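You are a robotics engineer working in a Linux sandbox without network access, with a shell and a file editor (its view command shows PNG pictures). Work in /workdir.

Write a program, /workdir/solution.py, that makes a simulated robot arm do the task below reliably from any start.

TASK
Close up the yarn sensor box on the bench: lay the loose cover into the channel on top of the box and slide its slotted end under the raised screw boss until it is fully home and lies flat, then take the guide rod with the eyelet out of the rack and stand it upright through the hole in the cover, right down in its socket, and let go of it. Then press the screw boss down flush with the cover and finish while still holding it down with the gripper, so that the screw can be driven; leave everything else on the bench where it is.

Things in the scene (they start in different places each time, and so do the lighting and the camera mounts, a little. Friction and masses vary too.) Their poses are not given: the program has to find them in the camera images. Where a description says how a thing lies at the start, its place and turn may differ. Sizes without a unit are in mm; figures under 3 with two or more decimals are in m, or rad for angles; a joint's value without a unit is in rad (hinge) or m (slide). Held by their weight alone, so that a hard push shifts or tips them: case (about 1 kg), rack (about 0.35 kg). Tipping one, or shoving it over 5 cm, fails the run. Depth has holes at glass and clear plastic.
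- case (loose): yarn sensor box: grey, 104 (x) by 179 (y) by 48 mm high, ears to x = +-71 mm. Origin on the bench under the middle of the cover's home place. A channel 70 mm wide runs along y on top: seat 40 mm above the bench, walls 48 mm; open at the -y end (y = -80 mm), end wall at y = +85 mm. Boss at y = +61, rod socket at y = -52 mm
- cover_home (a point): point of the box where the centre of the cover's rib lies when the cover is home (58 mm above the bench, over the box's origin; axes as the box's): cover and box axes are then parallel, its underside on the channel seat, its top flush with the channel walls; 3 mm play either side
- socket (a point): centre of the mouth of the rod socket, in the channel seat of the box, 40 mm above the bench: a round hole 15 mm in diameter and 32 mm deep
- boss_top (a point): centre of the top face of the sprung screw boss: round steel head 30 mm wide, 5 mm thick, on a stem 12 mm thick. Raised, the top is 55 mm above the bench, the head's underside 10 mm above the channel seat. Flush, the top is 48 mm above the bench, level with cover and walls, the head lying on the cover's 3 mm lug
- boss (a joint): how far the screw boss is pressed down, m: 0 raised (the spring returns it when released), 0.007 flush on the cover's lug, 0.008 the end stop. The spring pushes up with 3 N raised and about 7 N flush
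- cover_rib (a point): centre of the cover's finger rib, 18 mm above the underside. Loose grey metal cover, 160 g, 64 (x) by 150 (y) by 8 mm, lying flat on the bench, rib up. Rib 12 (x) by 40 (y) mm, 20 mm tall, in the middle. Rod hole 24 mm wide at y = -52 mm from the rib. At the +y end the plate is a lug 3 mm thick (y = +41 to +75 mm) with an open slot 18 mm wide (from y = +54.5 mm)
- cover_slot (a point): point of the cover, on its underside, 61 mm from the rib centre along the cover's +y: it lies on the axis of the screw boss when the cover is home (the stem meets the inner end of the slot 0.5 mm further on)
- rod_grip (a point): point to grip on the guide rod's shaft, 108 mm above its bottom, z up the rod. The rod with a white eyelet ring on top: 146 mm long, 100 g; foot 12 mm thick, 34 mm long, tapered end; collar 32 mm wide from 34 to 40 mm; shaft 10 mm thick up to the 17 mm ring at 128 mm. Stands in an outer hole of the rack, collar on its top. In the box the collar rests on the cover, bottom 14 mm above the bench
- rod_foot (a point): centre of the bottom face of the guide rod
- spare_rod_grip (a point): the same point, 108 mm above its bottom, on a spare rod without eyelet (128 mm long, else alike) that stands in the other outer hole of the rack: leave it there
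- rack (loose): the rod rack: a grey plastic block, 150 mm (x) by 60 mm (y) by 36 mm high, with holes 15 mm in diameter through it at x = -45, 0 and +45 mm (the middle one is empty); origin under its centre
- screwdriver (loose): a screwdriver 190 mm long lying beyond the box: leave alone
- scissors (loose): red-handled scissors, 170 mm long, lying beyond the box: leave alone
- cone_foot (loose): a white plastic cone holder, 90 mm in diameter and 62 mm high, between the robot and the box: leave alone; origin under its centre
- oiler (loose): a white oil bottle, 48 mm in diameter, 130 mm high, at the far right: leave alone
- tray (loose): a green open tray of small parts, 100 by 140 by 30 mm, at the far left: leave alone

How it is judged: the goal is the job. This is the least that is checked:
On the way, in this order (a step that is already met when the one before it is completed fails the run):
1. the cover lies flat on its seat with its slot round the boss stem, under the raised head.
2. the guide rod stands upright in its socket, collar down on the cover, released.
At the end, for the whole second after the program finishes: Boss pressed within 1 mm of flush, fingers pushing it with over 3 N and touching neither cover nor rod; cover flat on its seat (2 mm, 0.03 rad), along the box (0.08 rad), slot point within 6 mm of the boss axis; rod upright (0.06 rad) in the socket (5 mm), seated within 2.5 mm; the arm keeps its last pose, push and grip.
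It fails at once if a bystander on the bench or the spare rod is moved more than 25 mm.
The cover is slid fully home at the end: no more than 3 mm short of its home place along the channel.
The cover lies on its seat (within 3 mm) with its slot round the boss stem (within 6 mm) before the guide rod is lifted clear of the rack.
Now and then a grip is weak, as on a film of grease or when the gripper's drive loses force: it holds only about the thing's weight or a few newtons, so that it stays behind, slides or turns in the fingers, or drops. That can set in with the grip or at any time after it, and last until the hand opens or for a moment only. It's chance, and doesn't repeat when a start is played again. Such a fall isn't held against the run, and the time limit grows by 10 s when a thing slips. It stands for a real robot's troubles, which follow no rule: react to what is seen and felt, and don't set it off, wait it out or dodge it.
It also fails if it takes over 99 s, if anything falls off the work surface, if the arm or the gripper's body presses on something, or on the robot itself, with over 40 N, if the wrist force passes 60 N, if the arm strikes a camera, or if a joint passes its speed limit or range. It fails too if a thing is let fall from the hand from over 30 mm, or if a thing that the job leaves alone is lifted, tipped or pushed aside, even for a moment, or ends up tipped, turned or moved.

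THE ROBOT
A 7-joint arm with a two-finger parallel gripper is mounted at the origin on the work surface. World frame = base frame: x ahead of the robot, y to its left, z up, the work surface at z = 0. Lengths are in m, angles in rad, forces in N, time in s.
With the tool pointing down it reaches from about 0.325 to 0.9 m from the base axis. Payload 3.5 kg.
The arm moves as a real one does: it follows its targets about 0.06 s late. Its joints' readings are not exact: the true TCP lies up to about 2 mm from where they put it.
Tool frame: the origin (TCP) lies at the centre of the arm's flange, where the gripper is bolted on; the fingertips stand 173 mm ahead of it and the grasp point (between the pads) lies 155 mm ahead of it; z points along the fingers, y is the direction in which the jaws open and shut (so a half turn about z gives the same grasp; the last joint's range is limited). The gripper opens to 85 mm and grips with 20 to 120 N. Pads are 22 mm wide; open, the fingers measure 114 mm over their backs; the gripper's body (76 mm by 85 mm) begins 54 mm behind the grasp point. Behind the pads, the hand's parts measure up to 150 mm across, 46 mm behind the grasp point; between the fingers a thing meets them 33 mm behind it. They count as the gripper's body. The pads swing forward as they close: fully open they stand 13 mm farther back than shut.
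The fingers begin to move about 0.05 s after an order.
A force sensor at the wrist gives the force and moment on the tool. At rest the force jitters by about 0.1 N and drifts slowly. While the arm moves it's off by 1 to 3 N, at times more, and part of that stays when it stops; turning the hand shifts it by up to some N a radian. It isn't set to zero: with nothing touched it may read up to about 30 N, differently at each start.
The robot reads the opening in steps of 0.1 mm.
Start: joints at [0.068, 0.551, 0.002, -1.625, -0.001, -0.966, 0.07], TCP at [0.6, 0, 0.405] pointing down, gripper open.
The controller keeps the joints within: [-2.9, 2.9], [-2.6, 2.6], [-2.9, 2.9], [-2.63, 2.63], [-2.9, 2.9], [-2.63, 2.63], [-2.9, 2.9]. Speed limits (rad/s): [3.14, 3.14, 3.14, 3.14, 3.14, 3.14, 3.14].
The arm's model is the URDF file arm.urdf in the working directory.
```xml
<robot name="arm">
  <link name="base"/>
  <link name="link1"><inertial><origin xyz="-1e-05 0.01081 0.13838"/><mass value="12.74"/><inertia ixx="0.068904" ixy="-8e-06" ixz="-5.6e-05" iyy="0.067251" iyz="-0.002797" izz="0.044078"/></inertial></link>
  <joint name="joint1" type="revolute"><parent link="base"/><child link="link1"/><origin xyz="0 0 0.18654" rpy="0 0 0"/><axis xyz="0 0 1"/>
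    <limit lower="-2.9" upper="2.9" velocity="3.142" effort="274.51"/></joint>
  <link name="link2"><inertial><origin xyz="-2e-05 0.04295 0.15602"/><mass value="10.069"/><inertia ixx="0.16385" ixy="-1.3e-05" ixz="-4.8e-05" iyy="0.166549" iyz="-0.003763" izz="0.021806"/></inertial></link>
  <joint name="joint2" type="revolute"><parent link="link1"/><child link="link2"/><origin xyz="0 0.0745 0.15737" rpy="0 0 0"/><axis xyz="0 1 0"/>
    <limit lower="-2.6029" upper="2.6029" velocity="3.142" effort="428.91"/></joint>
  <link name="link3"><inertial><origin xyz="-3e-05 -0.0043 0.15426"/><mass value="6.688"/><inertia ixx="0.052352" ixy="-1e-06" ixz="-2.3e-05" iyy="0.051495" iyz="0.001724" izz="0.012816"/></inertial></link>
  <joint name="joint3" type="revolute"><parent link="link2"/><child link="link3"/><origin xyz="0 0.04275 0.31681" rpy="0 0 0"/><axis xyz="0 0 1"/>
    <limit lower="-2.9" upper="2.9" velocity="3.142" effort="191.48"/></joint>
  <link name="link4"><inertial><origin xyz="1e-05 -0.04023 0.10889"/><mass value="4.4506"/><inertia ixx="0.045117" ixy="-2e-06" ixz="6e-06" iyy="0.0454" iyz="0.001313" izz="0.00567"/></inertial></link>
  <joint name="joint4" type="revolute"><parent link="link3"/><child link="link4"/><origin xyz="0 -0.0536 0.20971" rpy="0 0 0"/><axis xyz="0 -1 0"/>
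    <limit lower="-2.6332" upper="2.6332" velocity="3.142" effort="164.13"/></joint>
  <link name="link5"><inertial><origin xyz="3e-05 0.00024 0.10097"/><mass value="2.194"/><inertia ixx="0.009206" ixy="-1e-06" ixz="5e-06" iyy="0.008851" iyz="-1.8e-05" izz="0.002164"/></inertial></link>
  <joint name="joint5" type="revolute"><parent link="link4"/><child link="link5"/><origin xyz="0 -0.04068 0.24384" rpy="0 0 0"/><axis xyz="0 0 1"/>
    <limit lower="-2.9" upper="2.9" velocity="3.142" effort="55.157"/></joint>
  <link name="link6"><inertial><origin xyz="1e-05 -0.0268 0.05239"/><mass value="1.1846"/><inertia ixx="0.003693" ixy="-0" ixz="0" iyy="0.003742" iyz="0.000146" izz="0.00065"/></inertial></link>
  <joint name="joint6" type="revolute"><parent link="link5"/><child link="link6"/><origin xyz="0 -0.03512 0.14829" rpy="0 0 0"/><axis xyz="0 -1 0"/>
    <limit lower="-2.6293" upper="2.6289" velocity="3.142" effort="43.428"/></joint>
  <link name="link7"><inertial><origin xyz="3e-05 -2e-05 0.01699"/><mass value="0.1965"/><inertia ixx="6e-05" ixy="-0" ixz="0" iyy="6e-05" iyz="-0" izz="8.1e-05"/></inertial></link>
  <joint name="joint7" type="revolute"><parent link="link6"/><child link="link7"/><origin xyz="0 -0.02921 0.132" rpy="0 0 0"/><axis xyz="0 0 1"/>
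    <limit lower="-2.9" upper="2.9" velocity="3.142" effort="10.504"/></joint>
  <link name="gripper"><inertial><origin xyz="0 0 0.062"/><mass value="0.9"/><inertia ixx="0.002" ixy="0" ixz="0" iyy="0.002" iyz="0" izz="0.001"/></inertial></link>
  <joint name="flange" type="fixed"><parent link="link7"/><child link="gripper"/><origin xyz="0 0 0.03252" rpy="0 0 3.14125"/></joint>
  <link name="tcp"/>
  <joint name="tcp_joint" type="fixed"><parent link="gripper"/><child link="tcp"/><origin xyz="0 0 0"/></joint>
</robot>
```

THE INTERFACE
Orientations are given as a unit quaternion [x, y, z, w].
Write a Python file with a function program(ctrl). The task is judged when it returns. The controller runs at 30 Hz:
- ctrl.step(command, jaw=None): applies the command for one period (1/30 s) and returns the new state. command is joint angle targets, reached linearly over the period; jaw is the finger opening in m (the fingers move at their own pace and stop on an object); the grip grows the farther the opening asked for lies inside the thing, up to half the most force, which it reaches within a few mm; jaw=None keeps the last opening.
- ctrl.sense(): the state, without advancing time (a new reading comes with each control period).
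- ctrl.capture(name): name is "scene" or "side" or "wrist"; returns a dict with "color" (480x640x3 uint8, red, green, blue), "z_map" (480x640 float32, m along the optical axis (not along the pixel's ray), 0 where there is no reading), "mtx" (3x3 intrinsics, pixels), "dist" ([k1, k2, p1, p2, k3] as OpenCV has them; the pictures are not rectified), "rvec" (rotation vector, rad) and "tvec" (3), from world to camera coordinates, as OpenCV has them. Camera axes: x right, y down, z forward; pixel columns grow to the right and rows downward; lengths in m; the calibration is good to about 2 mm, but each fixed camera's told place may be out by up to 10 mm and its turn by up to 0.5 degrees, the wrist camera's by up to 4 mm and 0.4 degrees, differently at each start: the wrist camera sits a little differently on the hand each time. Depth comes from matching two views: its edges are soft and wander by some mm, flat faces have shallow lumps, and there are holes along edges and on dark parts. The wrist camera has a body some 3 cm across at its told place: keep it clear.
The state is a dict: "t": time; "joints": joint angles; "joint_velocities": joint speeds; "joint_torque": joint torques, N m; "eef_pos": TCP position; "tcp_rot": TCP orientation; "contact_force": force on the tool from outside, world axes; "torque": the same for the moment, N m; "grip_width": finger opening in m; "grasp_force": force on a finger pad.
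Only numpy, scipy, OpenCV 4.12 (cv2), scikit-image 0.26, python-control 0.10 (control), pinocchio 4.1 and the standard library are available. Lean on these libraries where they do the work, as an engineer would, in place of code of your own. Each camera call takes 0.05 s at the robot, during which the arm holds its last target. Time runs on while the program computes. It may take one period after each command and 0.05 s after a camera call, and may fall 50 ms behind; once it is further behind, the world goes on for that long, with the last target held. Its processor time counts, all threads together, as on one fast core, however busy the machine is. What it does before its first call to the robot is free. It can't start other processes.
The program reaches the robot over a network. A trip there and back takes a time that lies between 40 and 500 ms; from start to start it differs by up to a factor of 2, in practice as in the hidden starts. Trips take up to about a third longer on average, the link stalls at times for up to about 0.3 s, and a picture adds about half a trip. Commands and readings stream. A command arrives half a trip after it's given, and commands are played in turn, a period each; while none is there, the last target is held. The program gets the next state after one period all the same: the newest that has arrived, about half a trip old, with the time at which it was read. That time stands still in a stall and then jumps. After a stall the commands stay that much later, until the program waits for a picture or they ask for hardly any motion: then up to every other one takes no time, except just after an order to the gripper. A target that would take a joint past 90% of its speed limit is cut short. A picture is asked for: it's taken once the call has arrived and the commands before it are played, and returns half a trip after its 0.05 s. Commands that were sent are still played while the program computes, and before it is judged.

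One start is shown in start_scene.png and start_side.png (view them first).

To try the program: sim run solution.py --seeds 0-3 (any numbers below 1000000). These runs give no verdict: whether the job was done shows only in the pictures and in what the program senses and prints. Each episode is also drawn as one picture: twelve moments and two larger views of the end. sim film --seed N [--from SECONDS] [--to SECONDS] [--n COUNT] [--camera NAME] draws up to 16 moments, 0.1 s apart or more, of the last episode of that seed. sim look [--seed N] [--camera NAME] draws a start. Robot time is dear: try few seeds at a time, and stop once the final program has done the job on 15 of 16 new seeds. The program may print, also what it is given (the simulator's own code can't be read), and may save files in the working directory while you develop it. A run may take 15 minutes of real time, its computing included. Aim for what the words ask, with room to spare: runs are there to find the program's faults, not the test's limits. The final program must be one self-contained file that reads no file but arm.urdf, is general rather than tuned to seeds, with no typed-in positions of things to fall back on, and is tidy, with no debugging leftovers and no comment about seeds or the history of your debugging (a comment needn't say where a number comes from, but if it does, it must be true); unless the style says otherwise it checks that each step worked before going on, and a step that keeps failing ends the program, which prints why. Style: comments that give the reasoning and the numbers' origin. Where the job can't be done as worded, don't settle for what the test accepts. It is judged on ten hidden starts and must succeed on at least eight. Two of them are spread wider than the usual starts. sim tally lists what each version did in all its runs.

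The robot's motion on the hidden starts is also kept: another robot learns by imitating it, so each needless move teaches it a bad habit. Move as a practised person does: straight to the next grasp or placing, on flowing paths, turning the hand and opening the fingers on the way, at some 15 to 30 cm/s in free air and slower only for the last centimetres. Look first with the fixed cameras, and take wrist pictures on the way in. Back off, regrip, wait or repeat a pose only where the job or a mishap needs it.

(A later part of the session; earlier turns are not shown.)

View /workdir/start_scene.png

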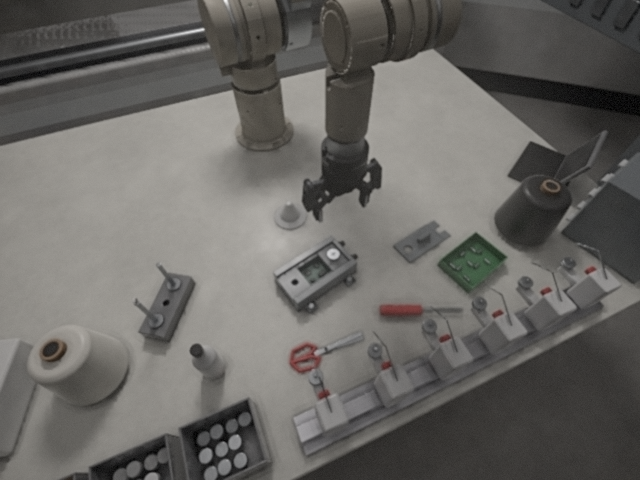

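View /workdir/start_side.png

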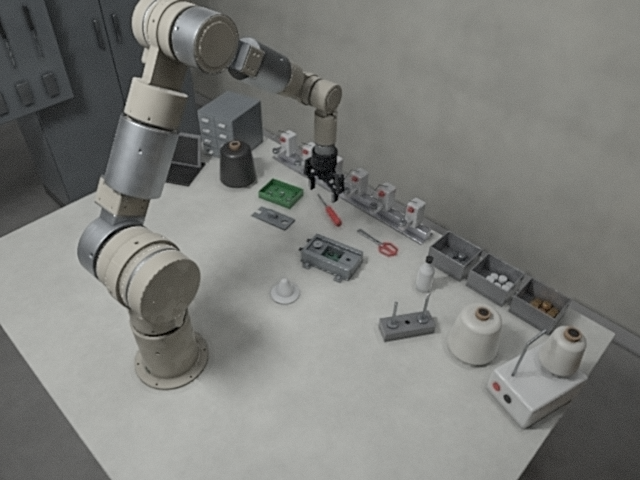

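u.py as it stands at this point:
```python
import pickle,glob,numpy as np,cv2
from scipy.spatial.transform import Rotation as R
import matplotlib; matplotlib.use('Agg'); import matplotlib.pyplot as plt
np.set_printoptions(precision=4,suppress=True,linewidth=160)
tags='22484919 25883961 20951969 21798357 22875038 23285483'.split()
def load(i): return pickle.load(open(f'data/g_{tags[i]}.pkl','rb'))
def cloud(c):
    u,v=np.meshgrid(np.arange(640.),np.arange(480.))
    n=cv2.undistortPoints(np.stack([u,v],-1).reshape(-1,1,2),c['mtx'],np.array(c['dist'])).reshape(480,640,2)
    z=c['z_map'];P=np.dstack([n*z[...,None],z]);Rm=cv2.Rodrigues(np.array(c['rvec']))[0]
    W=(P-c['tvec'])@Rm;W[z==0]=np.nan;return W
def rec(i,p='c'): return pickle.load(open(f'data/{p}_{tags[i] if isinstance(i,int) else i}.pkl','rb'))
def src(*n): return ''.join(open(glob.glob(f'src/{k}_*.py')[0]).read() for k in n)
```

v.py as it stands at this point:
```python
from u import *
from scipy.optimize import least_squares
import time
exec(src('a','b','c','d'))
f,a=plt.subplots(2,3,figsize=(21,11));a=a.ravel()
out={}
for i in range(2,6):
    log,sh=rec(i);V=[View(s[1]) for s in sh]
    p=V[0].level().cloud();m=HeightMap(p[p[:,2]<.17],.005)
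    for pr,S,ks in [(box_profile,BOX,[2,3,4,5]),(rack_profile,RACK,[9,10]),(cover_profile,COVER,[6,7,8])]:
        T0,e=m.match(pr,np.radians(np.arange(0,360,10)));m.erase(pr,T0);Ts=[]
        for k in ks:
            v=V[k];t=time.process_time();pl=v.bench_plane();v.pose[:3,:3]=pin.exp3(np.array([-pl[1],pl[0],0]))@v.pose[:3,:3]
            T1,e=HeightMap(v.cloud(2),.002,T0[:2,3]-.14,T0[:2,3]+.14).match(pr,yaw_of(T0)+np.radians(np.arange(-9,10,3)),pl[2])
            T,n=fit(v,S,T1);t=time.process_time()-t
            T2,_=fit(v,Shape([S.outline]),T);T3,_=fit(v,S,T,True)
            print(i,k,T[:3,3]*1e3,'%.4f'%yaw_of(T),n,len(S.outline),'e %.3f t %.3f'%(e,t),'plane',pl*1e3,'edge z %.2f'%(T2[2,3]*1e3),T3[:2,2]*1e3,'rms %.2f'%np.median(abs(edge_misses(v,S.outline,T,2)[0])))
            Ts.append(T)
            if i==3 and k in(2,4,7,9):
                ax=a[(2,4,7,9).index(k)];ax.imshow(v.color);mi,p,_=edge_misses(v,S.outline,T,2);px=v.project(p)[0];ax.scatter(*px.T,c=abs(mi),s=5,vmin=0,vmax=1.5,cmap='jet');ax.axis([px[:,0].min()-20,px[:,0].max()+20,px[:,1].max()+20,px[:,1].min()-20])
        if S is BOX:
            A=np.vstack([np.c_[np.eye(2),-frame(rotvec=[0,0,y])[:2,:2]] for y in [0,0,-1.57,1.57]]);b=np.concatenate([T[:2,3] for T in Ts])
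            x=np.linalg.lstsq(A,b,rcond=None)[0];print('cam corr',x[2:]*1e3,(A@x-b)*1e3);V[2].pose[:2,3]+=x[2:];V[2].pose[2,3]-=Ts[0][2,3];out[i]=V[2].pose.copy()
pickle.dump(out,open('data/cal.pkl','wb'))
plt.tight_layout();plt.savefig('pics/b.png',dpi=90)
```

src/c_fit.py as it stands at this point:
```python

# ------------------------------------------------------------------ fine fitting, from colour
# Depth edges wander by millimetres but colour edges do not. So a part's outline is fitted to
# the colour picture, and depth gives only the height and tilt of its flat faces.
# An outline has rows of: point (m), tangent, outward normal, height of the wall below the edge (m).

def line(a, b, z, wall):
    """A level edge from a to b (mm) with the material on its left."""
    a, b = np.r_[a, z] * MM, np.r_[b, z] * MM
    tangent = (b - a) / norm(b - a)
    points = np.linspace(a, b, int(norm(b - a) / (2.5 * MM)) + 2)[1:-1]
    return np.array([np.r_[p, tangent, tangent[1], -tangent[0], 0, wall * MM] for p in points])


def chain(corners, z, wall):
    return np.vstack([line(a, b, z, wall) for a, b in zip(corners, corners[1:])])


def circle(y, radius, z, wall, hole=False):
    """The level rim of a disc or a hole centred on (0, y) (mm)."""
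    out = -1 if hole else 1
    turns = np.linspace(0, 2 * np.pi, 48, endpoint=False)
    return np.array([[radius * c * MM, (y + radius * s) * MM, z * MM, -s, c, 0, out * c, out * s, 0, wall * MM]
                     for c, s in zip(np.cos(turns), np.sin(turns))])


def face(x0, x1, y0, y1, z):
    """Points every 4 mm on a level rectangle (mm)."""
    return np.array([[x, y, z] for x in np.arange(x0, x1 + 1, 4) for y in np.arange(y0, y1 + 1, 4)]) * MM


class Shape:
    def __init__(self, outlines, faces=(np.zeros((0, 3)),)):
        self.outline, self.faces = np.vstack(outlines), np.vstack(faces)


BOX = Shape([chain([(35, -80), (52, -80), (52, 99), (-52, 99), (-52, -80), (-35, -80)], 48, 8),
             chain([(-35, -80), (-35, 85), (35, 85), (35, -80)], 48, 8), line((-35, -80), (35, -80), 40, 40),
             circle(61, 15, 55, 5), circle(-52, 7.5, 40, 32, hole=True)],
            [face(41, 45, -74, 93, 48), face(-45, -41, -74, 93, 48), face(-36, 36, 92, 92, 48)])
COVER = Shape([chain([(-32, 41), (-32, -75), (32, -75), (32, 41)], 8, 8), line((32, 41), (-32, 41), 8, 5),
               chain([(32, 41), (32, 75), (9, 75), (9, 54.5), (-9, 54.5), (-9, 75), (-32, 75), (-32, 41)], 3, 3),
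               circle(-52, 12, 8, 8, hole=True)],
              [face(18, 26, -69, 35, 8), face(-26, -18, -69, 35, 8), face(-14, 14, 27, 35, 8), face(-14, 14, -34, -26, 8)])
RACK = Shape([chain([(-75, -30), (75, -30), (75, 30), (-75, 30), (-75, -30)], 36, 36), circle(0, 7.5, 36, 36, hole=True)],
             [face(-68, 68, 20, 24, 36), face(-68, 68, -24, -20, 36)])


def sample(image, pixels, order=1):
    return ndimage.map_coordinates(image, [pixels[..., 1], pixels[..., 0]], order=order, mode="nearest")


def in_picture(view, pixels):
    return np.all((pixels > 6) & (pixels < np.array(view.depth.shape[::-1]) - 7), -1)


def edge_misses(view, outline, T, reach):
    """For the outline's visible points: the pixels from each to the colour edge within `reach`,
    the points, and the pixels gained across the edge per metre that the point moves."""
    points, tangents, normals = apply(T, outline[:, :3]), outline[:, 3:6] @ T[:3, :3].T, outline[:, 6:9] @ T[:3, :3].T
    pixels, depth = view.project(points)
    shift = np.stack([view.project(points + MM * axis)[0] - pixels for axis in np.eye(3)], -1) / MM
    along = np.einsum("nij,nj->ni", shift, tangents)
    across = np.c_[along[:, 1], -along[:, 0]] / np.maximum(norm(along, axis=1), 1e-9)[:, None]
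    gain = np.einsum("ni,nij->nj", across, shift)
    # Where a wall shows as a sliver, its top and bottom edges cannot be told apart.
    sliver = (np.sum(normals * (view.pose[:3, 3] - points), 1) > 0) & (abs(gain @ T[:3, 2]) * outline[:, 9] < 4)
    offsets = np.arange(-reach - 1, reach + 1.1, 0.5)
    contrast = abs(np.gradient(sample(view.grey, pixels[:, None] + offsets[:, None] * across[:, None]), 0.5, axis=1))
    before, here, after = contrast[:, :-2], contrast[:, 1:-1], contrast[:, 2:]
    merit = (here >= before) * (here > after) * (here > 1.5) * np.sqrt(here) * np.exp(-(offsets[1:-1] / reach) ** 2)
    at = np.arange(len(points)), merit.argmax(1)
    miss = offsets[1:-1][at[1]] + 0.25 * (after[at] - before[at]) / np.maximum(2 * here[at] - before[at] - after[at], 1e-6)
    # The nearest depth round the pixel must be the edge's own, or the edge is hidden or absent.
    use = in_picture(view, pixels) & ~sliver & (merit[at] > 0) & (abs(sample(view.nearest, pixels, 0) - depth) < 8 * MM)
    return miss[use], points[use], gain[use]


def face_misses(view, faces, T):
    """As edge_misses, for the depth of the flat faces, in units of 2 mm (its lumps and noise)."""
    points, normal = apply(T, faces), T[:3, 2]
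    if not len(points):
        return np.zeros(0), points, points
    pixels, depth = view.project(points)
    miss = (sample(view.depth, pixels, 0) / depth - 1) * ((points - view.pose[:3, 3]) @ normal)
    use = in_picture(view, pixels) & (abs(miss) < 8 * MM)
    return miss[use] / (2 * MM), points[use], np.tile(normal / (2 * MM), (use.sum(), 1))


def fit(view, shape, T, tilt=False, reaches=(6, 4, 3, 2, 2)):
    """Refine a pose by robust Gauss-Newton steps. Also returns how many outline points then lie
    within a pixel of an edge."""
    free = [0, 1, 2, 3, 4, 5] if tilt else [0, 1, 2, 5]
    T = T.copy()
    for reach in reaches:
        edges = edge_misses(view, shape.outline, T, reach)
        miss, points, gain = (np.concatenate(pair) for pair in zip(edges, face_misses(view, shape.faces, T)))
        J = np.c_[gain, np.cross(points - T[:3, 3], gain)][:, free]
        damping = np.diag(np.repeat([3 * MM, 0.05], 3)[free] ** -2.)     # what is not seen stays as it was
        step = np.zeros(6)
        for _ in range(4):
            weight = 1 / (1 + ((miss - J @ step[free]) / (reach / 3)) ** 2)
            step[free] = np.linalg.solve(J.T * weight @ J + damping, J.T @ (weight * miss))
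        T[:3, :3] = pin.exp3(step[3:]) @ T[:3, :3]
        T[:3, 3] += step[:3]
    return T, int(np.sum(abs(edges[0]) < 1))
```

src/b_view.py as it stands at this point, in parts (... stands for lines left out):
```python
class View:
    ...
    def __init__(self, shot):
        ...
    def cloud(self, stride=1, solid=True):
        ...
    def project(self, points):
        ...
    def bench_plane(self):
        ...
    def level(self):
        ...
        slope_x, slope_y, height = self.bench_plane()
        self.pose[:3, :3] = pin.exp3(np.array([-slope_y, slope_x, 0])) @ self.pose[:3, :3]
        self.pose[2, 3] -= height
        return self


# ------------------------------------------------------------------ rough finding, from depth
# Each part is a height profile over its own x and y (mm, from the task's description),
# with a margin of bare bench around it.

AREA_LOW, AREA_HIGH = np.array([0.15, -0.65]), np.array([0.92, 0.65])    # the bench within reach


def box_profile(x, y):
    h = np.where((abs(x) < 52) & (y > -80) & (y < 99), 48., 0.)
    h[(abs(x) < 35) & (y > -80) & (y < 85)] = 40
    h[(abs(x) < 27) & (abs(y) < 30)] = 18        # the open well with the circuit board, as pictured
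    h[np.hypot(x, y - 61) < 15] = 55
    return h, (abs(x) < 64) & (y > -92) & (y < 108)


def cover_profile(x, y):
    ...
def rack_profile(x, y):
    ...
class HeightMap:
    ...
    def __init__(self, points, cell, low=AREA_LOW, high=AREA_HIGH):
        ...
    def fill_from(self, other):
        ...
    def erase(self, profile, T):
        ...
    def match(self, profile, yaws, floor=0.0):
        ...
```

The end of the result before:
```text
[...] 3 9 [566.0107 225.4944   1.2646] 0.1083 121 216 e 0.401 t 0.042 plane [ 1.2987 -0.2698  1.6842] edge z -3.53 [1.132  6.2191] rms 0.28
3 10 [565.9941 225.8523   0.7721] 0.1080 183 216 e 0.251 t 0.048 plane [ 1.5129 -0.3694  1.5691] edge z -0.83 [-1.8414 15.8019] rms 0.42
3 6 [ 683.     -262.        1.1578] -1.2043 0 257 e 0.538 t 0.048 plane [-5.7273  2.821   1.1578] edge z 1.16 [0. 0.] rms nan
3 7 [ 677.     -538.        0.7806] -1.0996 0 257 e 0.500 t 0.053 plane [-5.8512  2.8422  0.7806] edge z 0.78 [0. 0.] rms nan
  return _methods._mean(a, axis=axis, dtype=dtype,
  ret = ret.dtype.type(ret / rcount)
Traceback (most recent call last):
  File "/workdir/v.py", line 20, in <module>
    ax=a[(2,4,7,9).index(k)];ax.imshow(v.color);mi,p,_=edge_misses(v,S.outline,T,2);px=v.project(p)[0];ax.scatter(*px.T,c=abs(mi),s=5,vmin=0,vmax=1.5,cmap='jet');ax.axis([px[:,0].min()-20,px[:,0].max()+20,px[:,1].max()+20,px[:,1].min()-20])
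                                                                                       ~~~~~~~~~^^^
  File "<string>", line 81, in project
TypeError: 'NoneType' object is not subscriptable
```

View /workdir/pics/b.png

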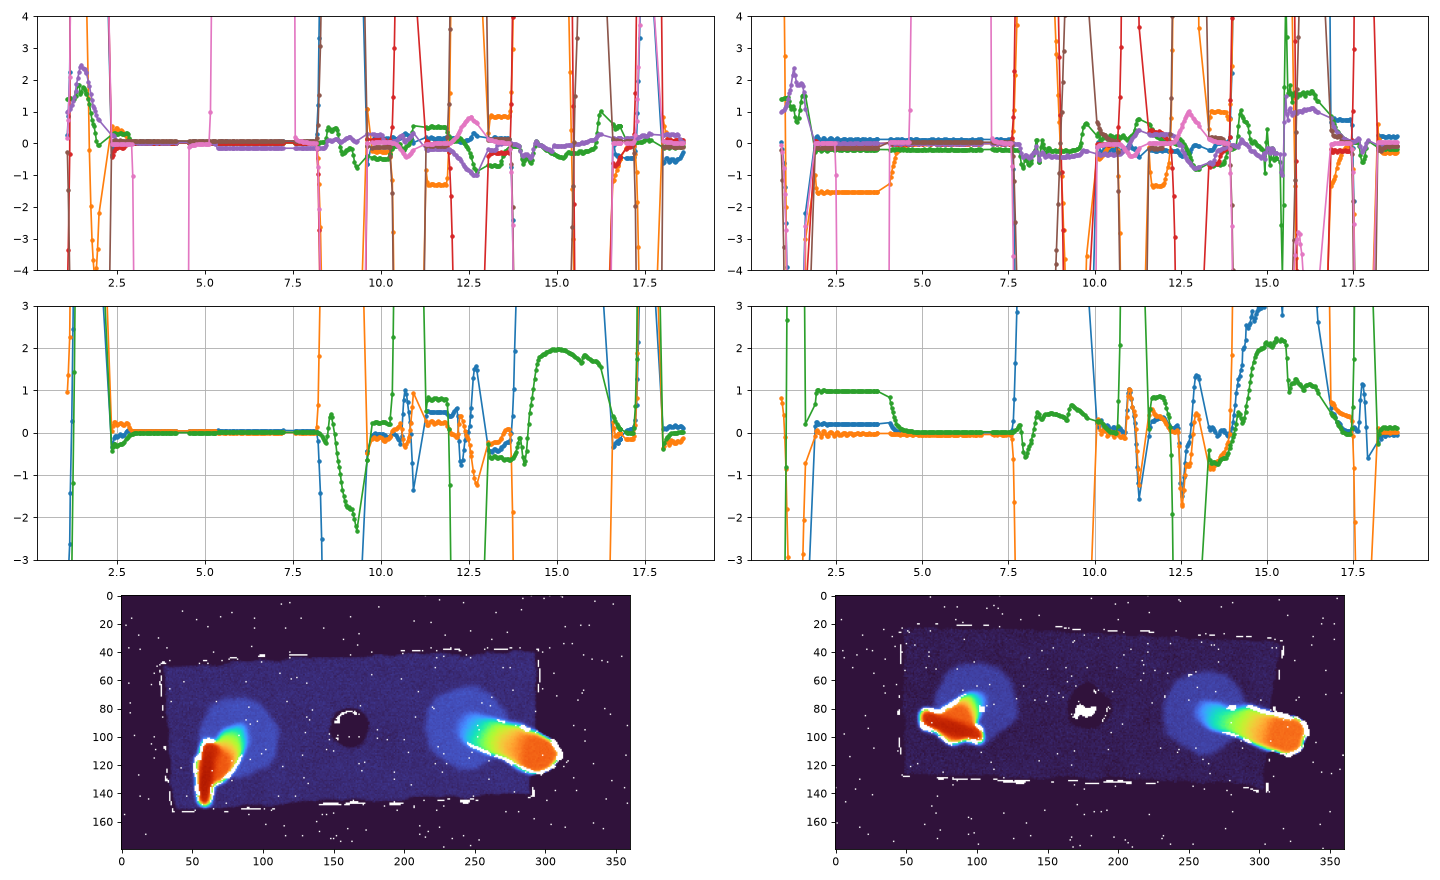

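```bash
cd /workdir; python3 - <<'E'
s=open('v.py').read()
s=s.replace("T1,e=HeightMap(v.cloud(2),","p=v.cloud(2);T1,e=HeightMap(p[p[:,2]<.065],")
a=s.index("            if i==3 and");b=s.index("        if S is BOX")
s=s[:a]+'''            L=[(3,3),(4,3),(5,4),(2,4),(3,7),(3,10)]
            if (i,k) in L:
                ax=a[L.index((i,k))];z={BOX:48,RACK:36,COVER:8}[S];X,Y=np.mgrid[-80:80.1:.25,-110:110.1:.25]
                px=v.project(apply(T,np.c_[X.ravel(),Y.ravel(),X.ravel()*0+z]*MM))[0].reshape(*X.shape,2).astype('f4')
                ax.imshow(cv2.remap(v.color,px,None,cv2.INTER_CUBIC),extent=[-110,110,80,-80]);o=S.outline[abs(S.outline[:,2]-z*MM)<1e-4];ax.plot(o[:,1]*1e3,o[:,0]*1e3,'r.',ms=2)
'''+s[b:]
open('v.py','w').write(s)
E
python3 v.py
```

View /workdir/pics/b.png

```text
2 2 [523.6715 -93.2739  -1.7088] -0.2878 215 479 e 0.093 t 0.128 plane [-2.2604 -4.4648 -1.6817] edge z -2.60 [-2.2258  0.6839] rms 0.33
2 3 [523.3034 -93.6191  -1.6452] -0.2890 235 479 e 0.049 t 0.091 plane [-2.3587 -3.4906 -1.7271] edge z -1.54 [ 7.9254 -0.6535] rms 0.40
2 4 [524.2878 -89.9074  -1.5419] -0.2902 265 479 e 0.060 t 0.048 plane [-5.8421 -1.136  -1.5329] edge z -1.61 [7.6804 4.2151] rms 0.37
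2 5 [526.5031 -94.4339  -1.3732] -0.2872 256 479 e 0.052 t 0.041 plane [ 0.1917 -0.2263 -1.4645] edge z -1.84 [-3.6613  1.2936] rms 0.34
cam corr [2.1454 1.164 ] [-0.3019 -0.1162  0.0661  0.2289  0.0615 -0.1742  0.1742  0.0614]
2 9 [430.7553 341.7136  -1.9724] 2.6637 124 216 e 0.078 t 0.041 plane [ 1.4444 -3.6139 -1.6207] edge z -3.17 [4.2595 6.0645] rms 0.33
2 10 [430.6855 341.5635  -2.0007] 2.6624 187 216 e 0.083 t 0.046 plane [ 1.1641 -3.6509 -1.6793] edge z -2.98 [-3.862  -6.7226] rms 0.35
2 6 [ 594.9914 -270.5118   -1.6963] 2.6354 196 257 e 0.055 t 0.046 plane [-0.0897 -0.8863 -1.7252] edge z -1.96 [0.3574 2.2087] rms 0.29
2 7 [ 594.9803 -270.4409   -1.961 ] 2.6347 149 257 e 0.059 t 0.042 plane [-0.0343 -0.8693 -1.8974] edge z -2.23 [1.5429 0.6717] rms 0.35
2 8 [ 595.1336 -270.5057   -1.7287] 2.6338 197 257 e 0.049 t 0.041 plane [-0.2103 -1.0503 -1.6063] edge z -2.26 [ 3.2475 -3.1951] rms 0.27
3 2 [596.2639  33.0709   1.1114] 0.0559 174 479 e 0.062 t 0.082 plane [-4.1512  1.9513  1.5199] edge z -4.11 [-6.2613  1.9488] rms 0.32
3 3 [595.9907  33.4118   0.735 ] 0.0575 269 479 e 0.059 t 0.091 plane [-3.9921  2.0347  1.1654] edge z -0.17 [-3.609   0.9855] rms 0.30
3 4 [591.4852  33.5714   0.7733] 0.0592 155 479 e 0.056 t 0.036 plane [0.6058 0.329  1.3818] edge z -0.33 [-0.6912  7.5911] rms 0.46
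3 5 [597.1536  36.5076   1.0352] 0.0531 109 479 e 0.052 t 0.047 plane [-5.801  -2.8559  1.3757] edge z -3.08 [-0.1049 -2.3361] rms 0.67
cam corr [-1.5817  2.4897] [-0.2503 -0.1743  0.0229 -0.5152  0.4582  0.2311 -0.2308  0.4584]
3 9 [566.0107 225.4944   1.2646] 0.1083 121 216 e 0.083 t 0.042 plane [ 1.2987 -0.2698  1.6842] edge z -3.53 [1.132  6.2191] rms 0.28
3 10 [565.9941 225.8523   0.7721] 0.1080 183 216 e 0.087 t 0.041 plane [ 1.5129 -0.3694  1.5691] edge z -0.83 [-1.8414 15.8019] rms 0.42
3 6 [ 547.6929 -403.6864    0.9901] -1.1511 167 257 e 0.055 t 0.035 plane [-5.7273  2.821   1.1578] edge z -0.82 [ 0.0666 -5.589 ] rms 0.35
3 7 [ 547.0229 -403.8136    0.6212] -1.1537 131 257 e 0.085 t 0.042 plane [-5.8512  2.8422  0.7806] edge z -0.73 [10.0909 -5.0154] rms 0.37
3 8 [ 547.5858 -403.8658    1.2463] -1.1532 159 257 e 0.044 t 0.036 plane [-6.0073  2.5649  1.4207] edge z -1.03 [-3.3597 -3.1231] rms 0.42
4 2 [580.7051   0.4159  -3.9073] -0.2911 168 479 e 0.058 t 0.082 plane [-4.3206  0.2576 -3.4956] edge z -8.45 [-5.3882  1.4816] rms 0.41
4 3 [580.4285   0.7837  -3.6368] -0.2877 256 479 e 0.052 t 0.095 plane [-4.5898  0.5935 -3.7385] edge z -3.05 [ 5.374  -1.6767] rms 0.29
4 4 [577.0159   0.0569  -3.8491] -0.2880 263 479 e 0.062 t 0.041 plane [-1.1121  0.4525 -3.5263] edge z -5.28 [5.7194 7.1817] rms 0.38
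4 5 [579.6278   4.06    -3.5983] -0.2875 243 479 e 0.054 t 0.049 plane [-4.366  -2.8681 -3.5516] edge z -6.36 [0.3915 2.0892] rms 0.33
cam corr [-2.0832  1.3572] [-0.22    0.2352  0.0566 -0.1326  0.0305 -0.1329  0.1329  0.0304]
4 9 [477.307  254.4761  -3.4261] 0.3342 120 216 e 0.079 t 0.046 plane [-0.5354 -0.2047 -3.1594] edge z -5.17 [-0.237 -0.853] rms 0.26
4 10 [477.2508 254.9016  -4.058 ] 0.3336 187 216 e 0.078 t 0.042 plane [-0.546  -0.2206 -3.3465] edge z -5.65 [-4.2624 12.0825] rms 0.41
4 6 [ 539.7905 -219.9333   -3.6695] -0.3417 159 257 e 0.046 t 0.046 plane [-4.9458 -0.8405 -3.5293] edge z -4.87 [1.6973 0.8985] rms 0.39
4 7 [ 539.6534 -219.5992   -3.8357] -0.3411 135 257 e 0.080 t 0.053 plane [-4.9885 -0.7489 -3.8472] edge z -4.23 [12.3523  4.7947] rms 0.31
4 8 [ 540.2406 -219.7857   -3.2985] -0.3510 120 257 e 0.050 t 0.046 plane [-5.1419 -1.3083 -3.3226] edge z -4.82 [ 3.4112 -2.4887] rms 0.36
5 2 [633.3098  20.2707  -4.4893] -0.1651 153 479 e 0.061 t 0.096 plane [-1.9305 -1.9512 -4.5455] edge z -12.84 [-3.5723  2.7041] rms 0.62
5 3 [633.172   20.4711  -3.9929] -0.1546 239 479 e 0.062 t 0.096 plane [-2.0674 -1.5754 -4.4009] edge z -3.09 [5.7564 1.753 ] rms 0.55
5 4 [627.9539  19.6145  -3.8902] -0.1592 258 479 e 0.059 t 0.047 plane [-3.018  -1.7094 -4.2362] edge z -3.61 [-0.7036  0.3659] rms 0.61
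5 5 [632.5794  25.5745  -4.1261] -0.1604 125 479 e 0.060 t 0.042 plane [-2.207  -0.5154 -4.2192] edge z -8.34 [ 4.7896 -0.1038] rms 0.68
cam corr [-2.9789  2.2836] [-0.0677  0.0711  0.07   -0.1293  0.028   0.0302 -0.0302  0.028 ]
5 9 [ 398.8316 -209.5913   -3.968 ] 3.1104 134 216 e 0.098 t 0.046 plane [-3.2765 -0.6054 -4.0669] edge z -3.88 [0.0481 3.9626] rms 0.13
5 10 [ 398.6836 -209.5952   -3.9085] 3.1094 181 216 e 0.089 t 0.042 plane [-3.3135 -0.511  -3.9435] edge z -3.94 [-1.6422  4.3781] rms 0.23
5 6 [441.6275 394.5685  -4.1236] 1.3418 152 257 e 0.055 t 0.047 plane [-0.9002 -3.1868 -4.2801] edge z -3.16 [ 1.2037 -8.3792] rms 0.45
5 7 [441.8844 395.8715  -3.8622] 1.3601 158 257 e 0.060 t 0.046 plane [-1.2467 -2.959  -4.1183] edge z -3.64 [4.1934 4.1063] rms 0.35
5 8 [441.7605 394.3953  -4.2924] 1.3393 129 257 e 0.068 t 0.046 plane [-0.7192 -3.1758 -4.3999] edge z 2.53 [-1.5895 -2.7945] rms 0.55
```

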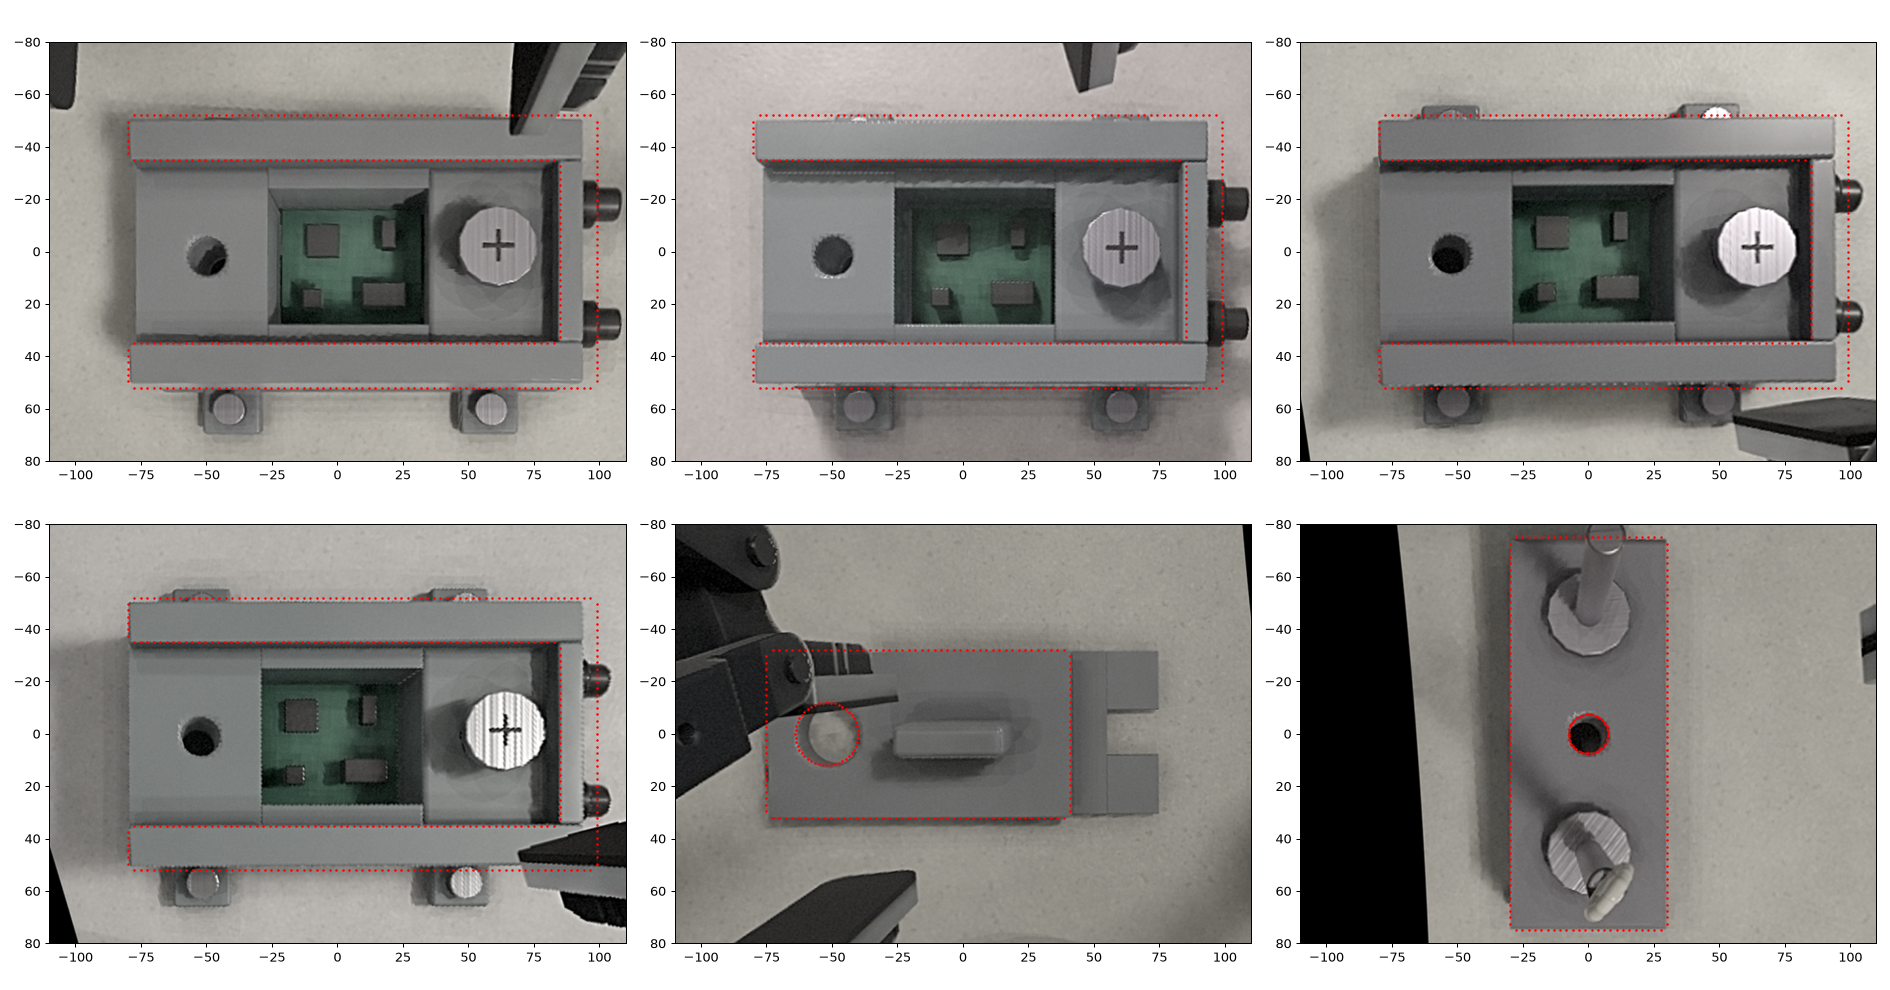

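```bash
cd /workdir; python3 - <<'E'
s=open('src/c_fit.py').read()
s=s.replace("BOX = Shape([chain([(35, -80), (52, -80), (52, 99), (-52, 99), (-52, -80), (-35, -80)], 48, 8),","""# Sizes are the description's, but for the box's top rim (x = +-50, y up to 93 mm) and its well
# (x = +-26, y = -28 to 33 mm), which are measured in wrist pictures.
BOX = Shape([chain([(35, -80), (50, -80), (50, 93), (-50, 93), (-50, -80), (-35, -80)], 48, 40),
             chain([(-26, -28), (-26, 33), (26, 33), (26, -28), (-26, -28)], 40, 20),""")
s=s.replace("face(41, 45, -74, 93, 48), face(-45, -41, -74, 93, 48), face(-36, 36, 92, 92, 48)","face(41, 45, -74, 87, 48), face(-45, -41, -74, 87, 48)")
s=s.replace("outline[:, 9] < 4)","outline[:, 9] < reach + 3)")
open('src/c_fit.py','w').write(s)
s=open('src/b_view.py').read()
s=s.replace("(abs(x) < 52) & (y > -80) & (y < 99)","(abs(x) < 50) & (y > -80) & (y < 93)").replace("h[(abs(x) < 27) & (abs(y) < 30)] = 18        # the open well with the circuit board, as pictured","h[(abs(x) < 26) & (y > -28) & (y < 33)] = 16        # the open well with the circuit board").replace("(y < 108)","(y < 103)")
s=s.replace("(mm, from the task's description),\n# with","(mm), with\n#")
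open('src/b_view.py','w').write(s)
E
python3 v.py | cut -c1-62,78-130; cat > v2.py <<'E'
from u import *
exec(src('a','b','c','d'))
cal=pickle.load(open('data/cal.pkl','rb'))
f,a=plt.subplots(4,4,figsize=(20,16))
for r,i in enumerate(cal):
    log,sh=rec(i);v=View(sh[2][1]);v.pose=cal[i];st=sh[2][2];F=frame(st['eef_pos'],R.from_quat(st['tcp_rot']).as_rotvec())
    for c,s in enumerate([-1,1]):
        Z,Y=np.mgrid[140:166.01:.1,35:56.01:.1];P=np.c_[Z.ravel()*0+11,s*Y.ravel(),Z.ravel()]
        px=v.project(apply(F,P*MM))[0].reshape(*Z.shape,2).astype('f4');a[r,c].imshow(cv2.remap(v.color,px,None,cv2.INTER_CUBIC)[...,1]**.5,extent=[35,56,166,140],cmap='gray');a[r,c].grid()
    a[r,2].imshow(v.grey**.5,cmap='gray');a[r,3].imshow(v.grey**.5,cmap='gray')
    for c,s in enumerate([-1,1]):
        px=v.project(apply(F,np.array([[11,s*50,125],[11,s*50,160],[11,s*42.7,160],[-11,s*42.7,160],[-11,s*42.7,125]])*MM))[0];a[r,2+c].plot(*px.T,'r',lw=.6);a[r,2+c].axis([px[2,0]-60,px[2,0]+60,px[2,1]+110,px[2,1]-10])
plt.tight_layout();plt.savefig('pics/b.png',dpi=90)
E
python3 v2.py
```

View /workdir/pics/b.png

```text
2 2 [523.4707 -93.0868  -1.3473] -0.2845 337 562 e 0.095 t 0.104 -4.4648 -1.6817] edge z -0.45 [10.4955 -1.6143] rm
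2 3 [523.3867 -93.3793  -1.154 ] -0.2885 326 562 e 0.084 t 0.087 -3.4906 -1.7271] edge z 0.32 [13.2415 -3.0402] rms
2 4 [524.1158 -89.8786  -1.2401] -0.2872 316 562 e 0.087 t 0.021 -1.136  -1.5329] edge z 0.09 [ 7.026  -1.3265] rms
2 5 [526.5013 -93.842   -0.4122] -0.2853 321 562 e 0.090 t 0.017 -0.2263 -1.4645] edge z 0.88 [-8.1955  5.3964] rms
cam corr [1.9483 1.2531] [-0.0755 -0.0859  0.0086  0.2066 -0.00937 -0.0269]
2 9 [430.7693 341.7229  -1.9641] 2.6632 124 216 e 0.078 t 0.044 -3.6139 -1.6207] edge z -3.16 [4.4099 6.3162] rms 0
2 10 [430.6825 341.5661  -2.0112] 2.6624 185 216 e 0.083 t 0.041 -3.6509 -1.6793] edge z -2.98 [-4.2625 -7.0957] rm
2 6 [ 594.9914 -270.5118   -1.6963] 2.6354 196 257 e 0.055 t 00897 -0.8863 -1.7252] edge z -1.96 [0.3574 2.2087] rm
2 7 [ 594.9803 -270.4409   -1.961 ] 2.6347 149 257 e 0.059 t 00343 -0.8693 -1.8974] edge z -2.23 [1.5429 0.6717] rm
2 8 [ 595.1336 -270.5057   -1.7287] 2.6338 197 257 e 0.049 t 02103 -1.0503 -1.6063] edge z -2.26 [ 3.2475 -3.1951] 
3 2 [596.2176  33.5134   1.7445] 0.0595 261 562 e 0.067 t 0.112  1.9513  1.5199] edge z 2.78 [ 6.5303 -1.4756] rms 
3 3 [596.2334  33.8099   1.4971] 0.0579 413 562 e 0.082 t 0.091  2.0347  1.1654] edge z 1.82 [-2.5968 -2.26  ] rms 
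3 4 [593.135   33.8171   1.5161] 0.0596 274 562 e 0.085 t 0.05 0.329  1.3818] edge z 1.80 [ 3.3881 -2.4175] rms 0.4
3 5 [596.073   36.9701   1.7873] 0.0602 279 562 e 0.090 t 0.05  -2.8559  1.3757] edge z 2.51 [-4.8394 -1.6991] rms 
cam corr [-1.5919  1.557 ] [-0.0075  0.2364 -0.0233 -0.0602 -00.1034 -0.0727]
3 9 [565.9965 225.4825   1.2909] 0.1083 120 216 e 0.083 t 0.047 -0.2698  1.6842] edge z -3.72 [0.7089 5.3246] rms 0
3 10 [566.0064 225.8493   0.7642] 0.1080 180 216 e 0.087 t 0.029 -0.3694  1.5691] edge z -0.85 [-1.7878 15.5162] rm
3 6 [ 547.6906 -403.6861    0.9745] -1.1511 163 257 e 0.055 t .7273  2.821   1.1578] edge z -0.84 [ 0.5096 -5.6663]
3 7 [ 547.0235 -403.8105    0.6227] -1.1538 129 257 e 0.085 t .8512  2.8422  0.7806] edge z -0.52 [13.6591 -5.4974]
3 8 [ 547.5858 -403.8658    1.2463] -1.1532 159 257 e 0.044 t .0073  2.5649  1.4207] edge z -1.03 [-3.3597 -3.1231]
4 2 [580.6341   0.902   -3.2539] -0.2870 362 562 e 0.066 t 0.106  0.2576 -3.4956] edge z -2.27 [6.5847 3.3739] rms 
4 3 [580.5356   0.9134  -3.2624] -0.2884 341 562 e 0.073 t 0.098  0.5935 -3.7385] edge z -2.70 [ 6.0093 -3.6779] rm
4 4 [577.0979   0.1001  -3.443 ] -0.2886 318 562 e 0.087 t 0.021  0.4525 -3.5263] edge z -3.17 [ 5.55   -0.8162] rm
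4 5 [579.5404   4.246   -3.3301] -0.2873 330 562 e 0.088 t 0.06  -2.8681 -3.5516] edge z -2.67 [5.0862 5.9791] rms 
cam corr [-2.1378  1.2363] [-0.114   0.0208 -0.0156  0.0093  00.0799  0.0498]
4 9 [477.3095 254.4748  -3.4277] 0.3342 118 216 e 0.079 t 0.044 -0.2047 -3.1594] edge z -5.17 [-0.621  -1.1212] rms
4 10 [477.2218 254.8837  -4.0818] 0.3335 183 216 e 0.078 t 0.06  -0.2206 -3.3465] edge z -5.64 [-4.3106 11.5266] rm
4 6 [ 539.7736 -219.8922   -3.6617] -0.3416 152 257 e 0.046 t .9458 -0.8405 -3.5293] edge z -5.01 [2.4764 0.5797] r
4 7 [ 539.6493 -219.5946   -3.829 ] -0.3411 135 257 e 0.080 t .9885 -0.7489 -3.8472] edge z -4.24 [11.9662  4.8213]
4 8 [ 540.2406 -219.7857   -3.2985] -0.3510 120 257 e 0.050 t .1419 -1.3083 -3.3226] edge z -4.82 [ 3.4112 -2.4887]
5 2 [632.6559  20.5279  -3.9681] -0.1533 221 562 e 0.107 t 0.105 -1.9512 -4.5455] edge z -0.18 [ 7.2744 -3.8702] rm
5 3 [633.1021  20.7058  -3.4881] -0.1540 331 562 e 0.094 t 0.074 -1.5754 -4.4009] edge z -1.23 [18.3458 -2.0803] rm
5 4 [627.9074  19.6035  -3.4351] -0.1546 299 562 e 0.102 t 0.08  -1.7094 -4.2362] edge z -1.37 [ 7.4345 -6.7165] rm
5 5 [631.5637  26.118   -3.2538] -0.1492 232 562 e 0.101 t 0.07  -0.5154 -4.2192] edge z -0.69 [-5.558   4.2705] rm
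cam corr [-3.2202  1.9672] [ 0.2602  0.228  -0.186   0.0502 -00.1019 -0.1762]
5 9 [ 398.8347 -209.5963   -3.9535] 3.1104 132 216 e 0.098 t 02765 -0.6054 -4.0669] edge z -3.89 [0.3026 3.6627] rm
5 10 [ 398.6864 -209.5948   -3.9116] 3.1094 180 216 e 0.089 t .3135 -0.511  -3.9435] edge z -3.94 [-1.4448  4.2902]
5 6 [441.6275 394.5685  -4.1236] 1.3418 152 257 e 0.055 t 0.042 -3.1868 -4.2801] edge z -3.16 [ 1.2037 -8.3792] rms
5 7 [441.8844 395.8715  -3.8622] 1.3601 158 257 e 0.060 t 0.047 -2.959  -4.1183] edge z -3.64 [4.1934 4.1063] rms 0
5 8 [441.7605 394.3953  -4.2924] 1.3393 129 257 e 0.068 t 0.042 -3.1758 -4.3999] edge z 2.53 [-1.5895 -2.7945] rms
```

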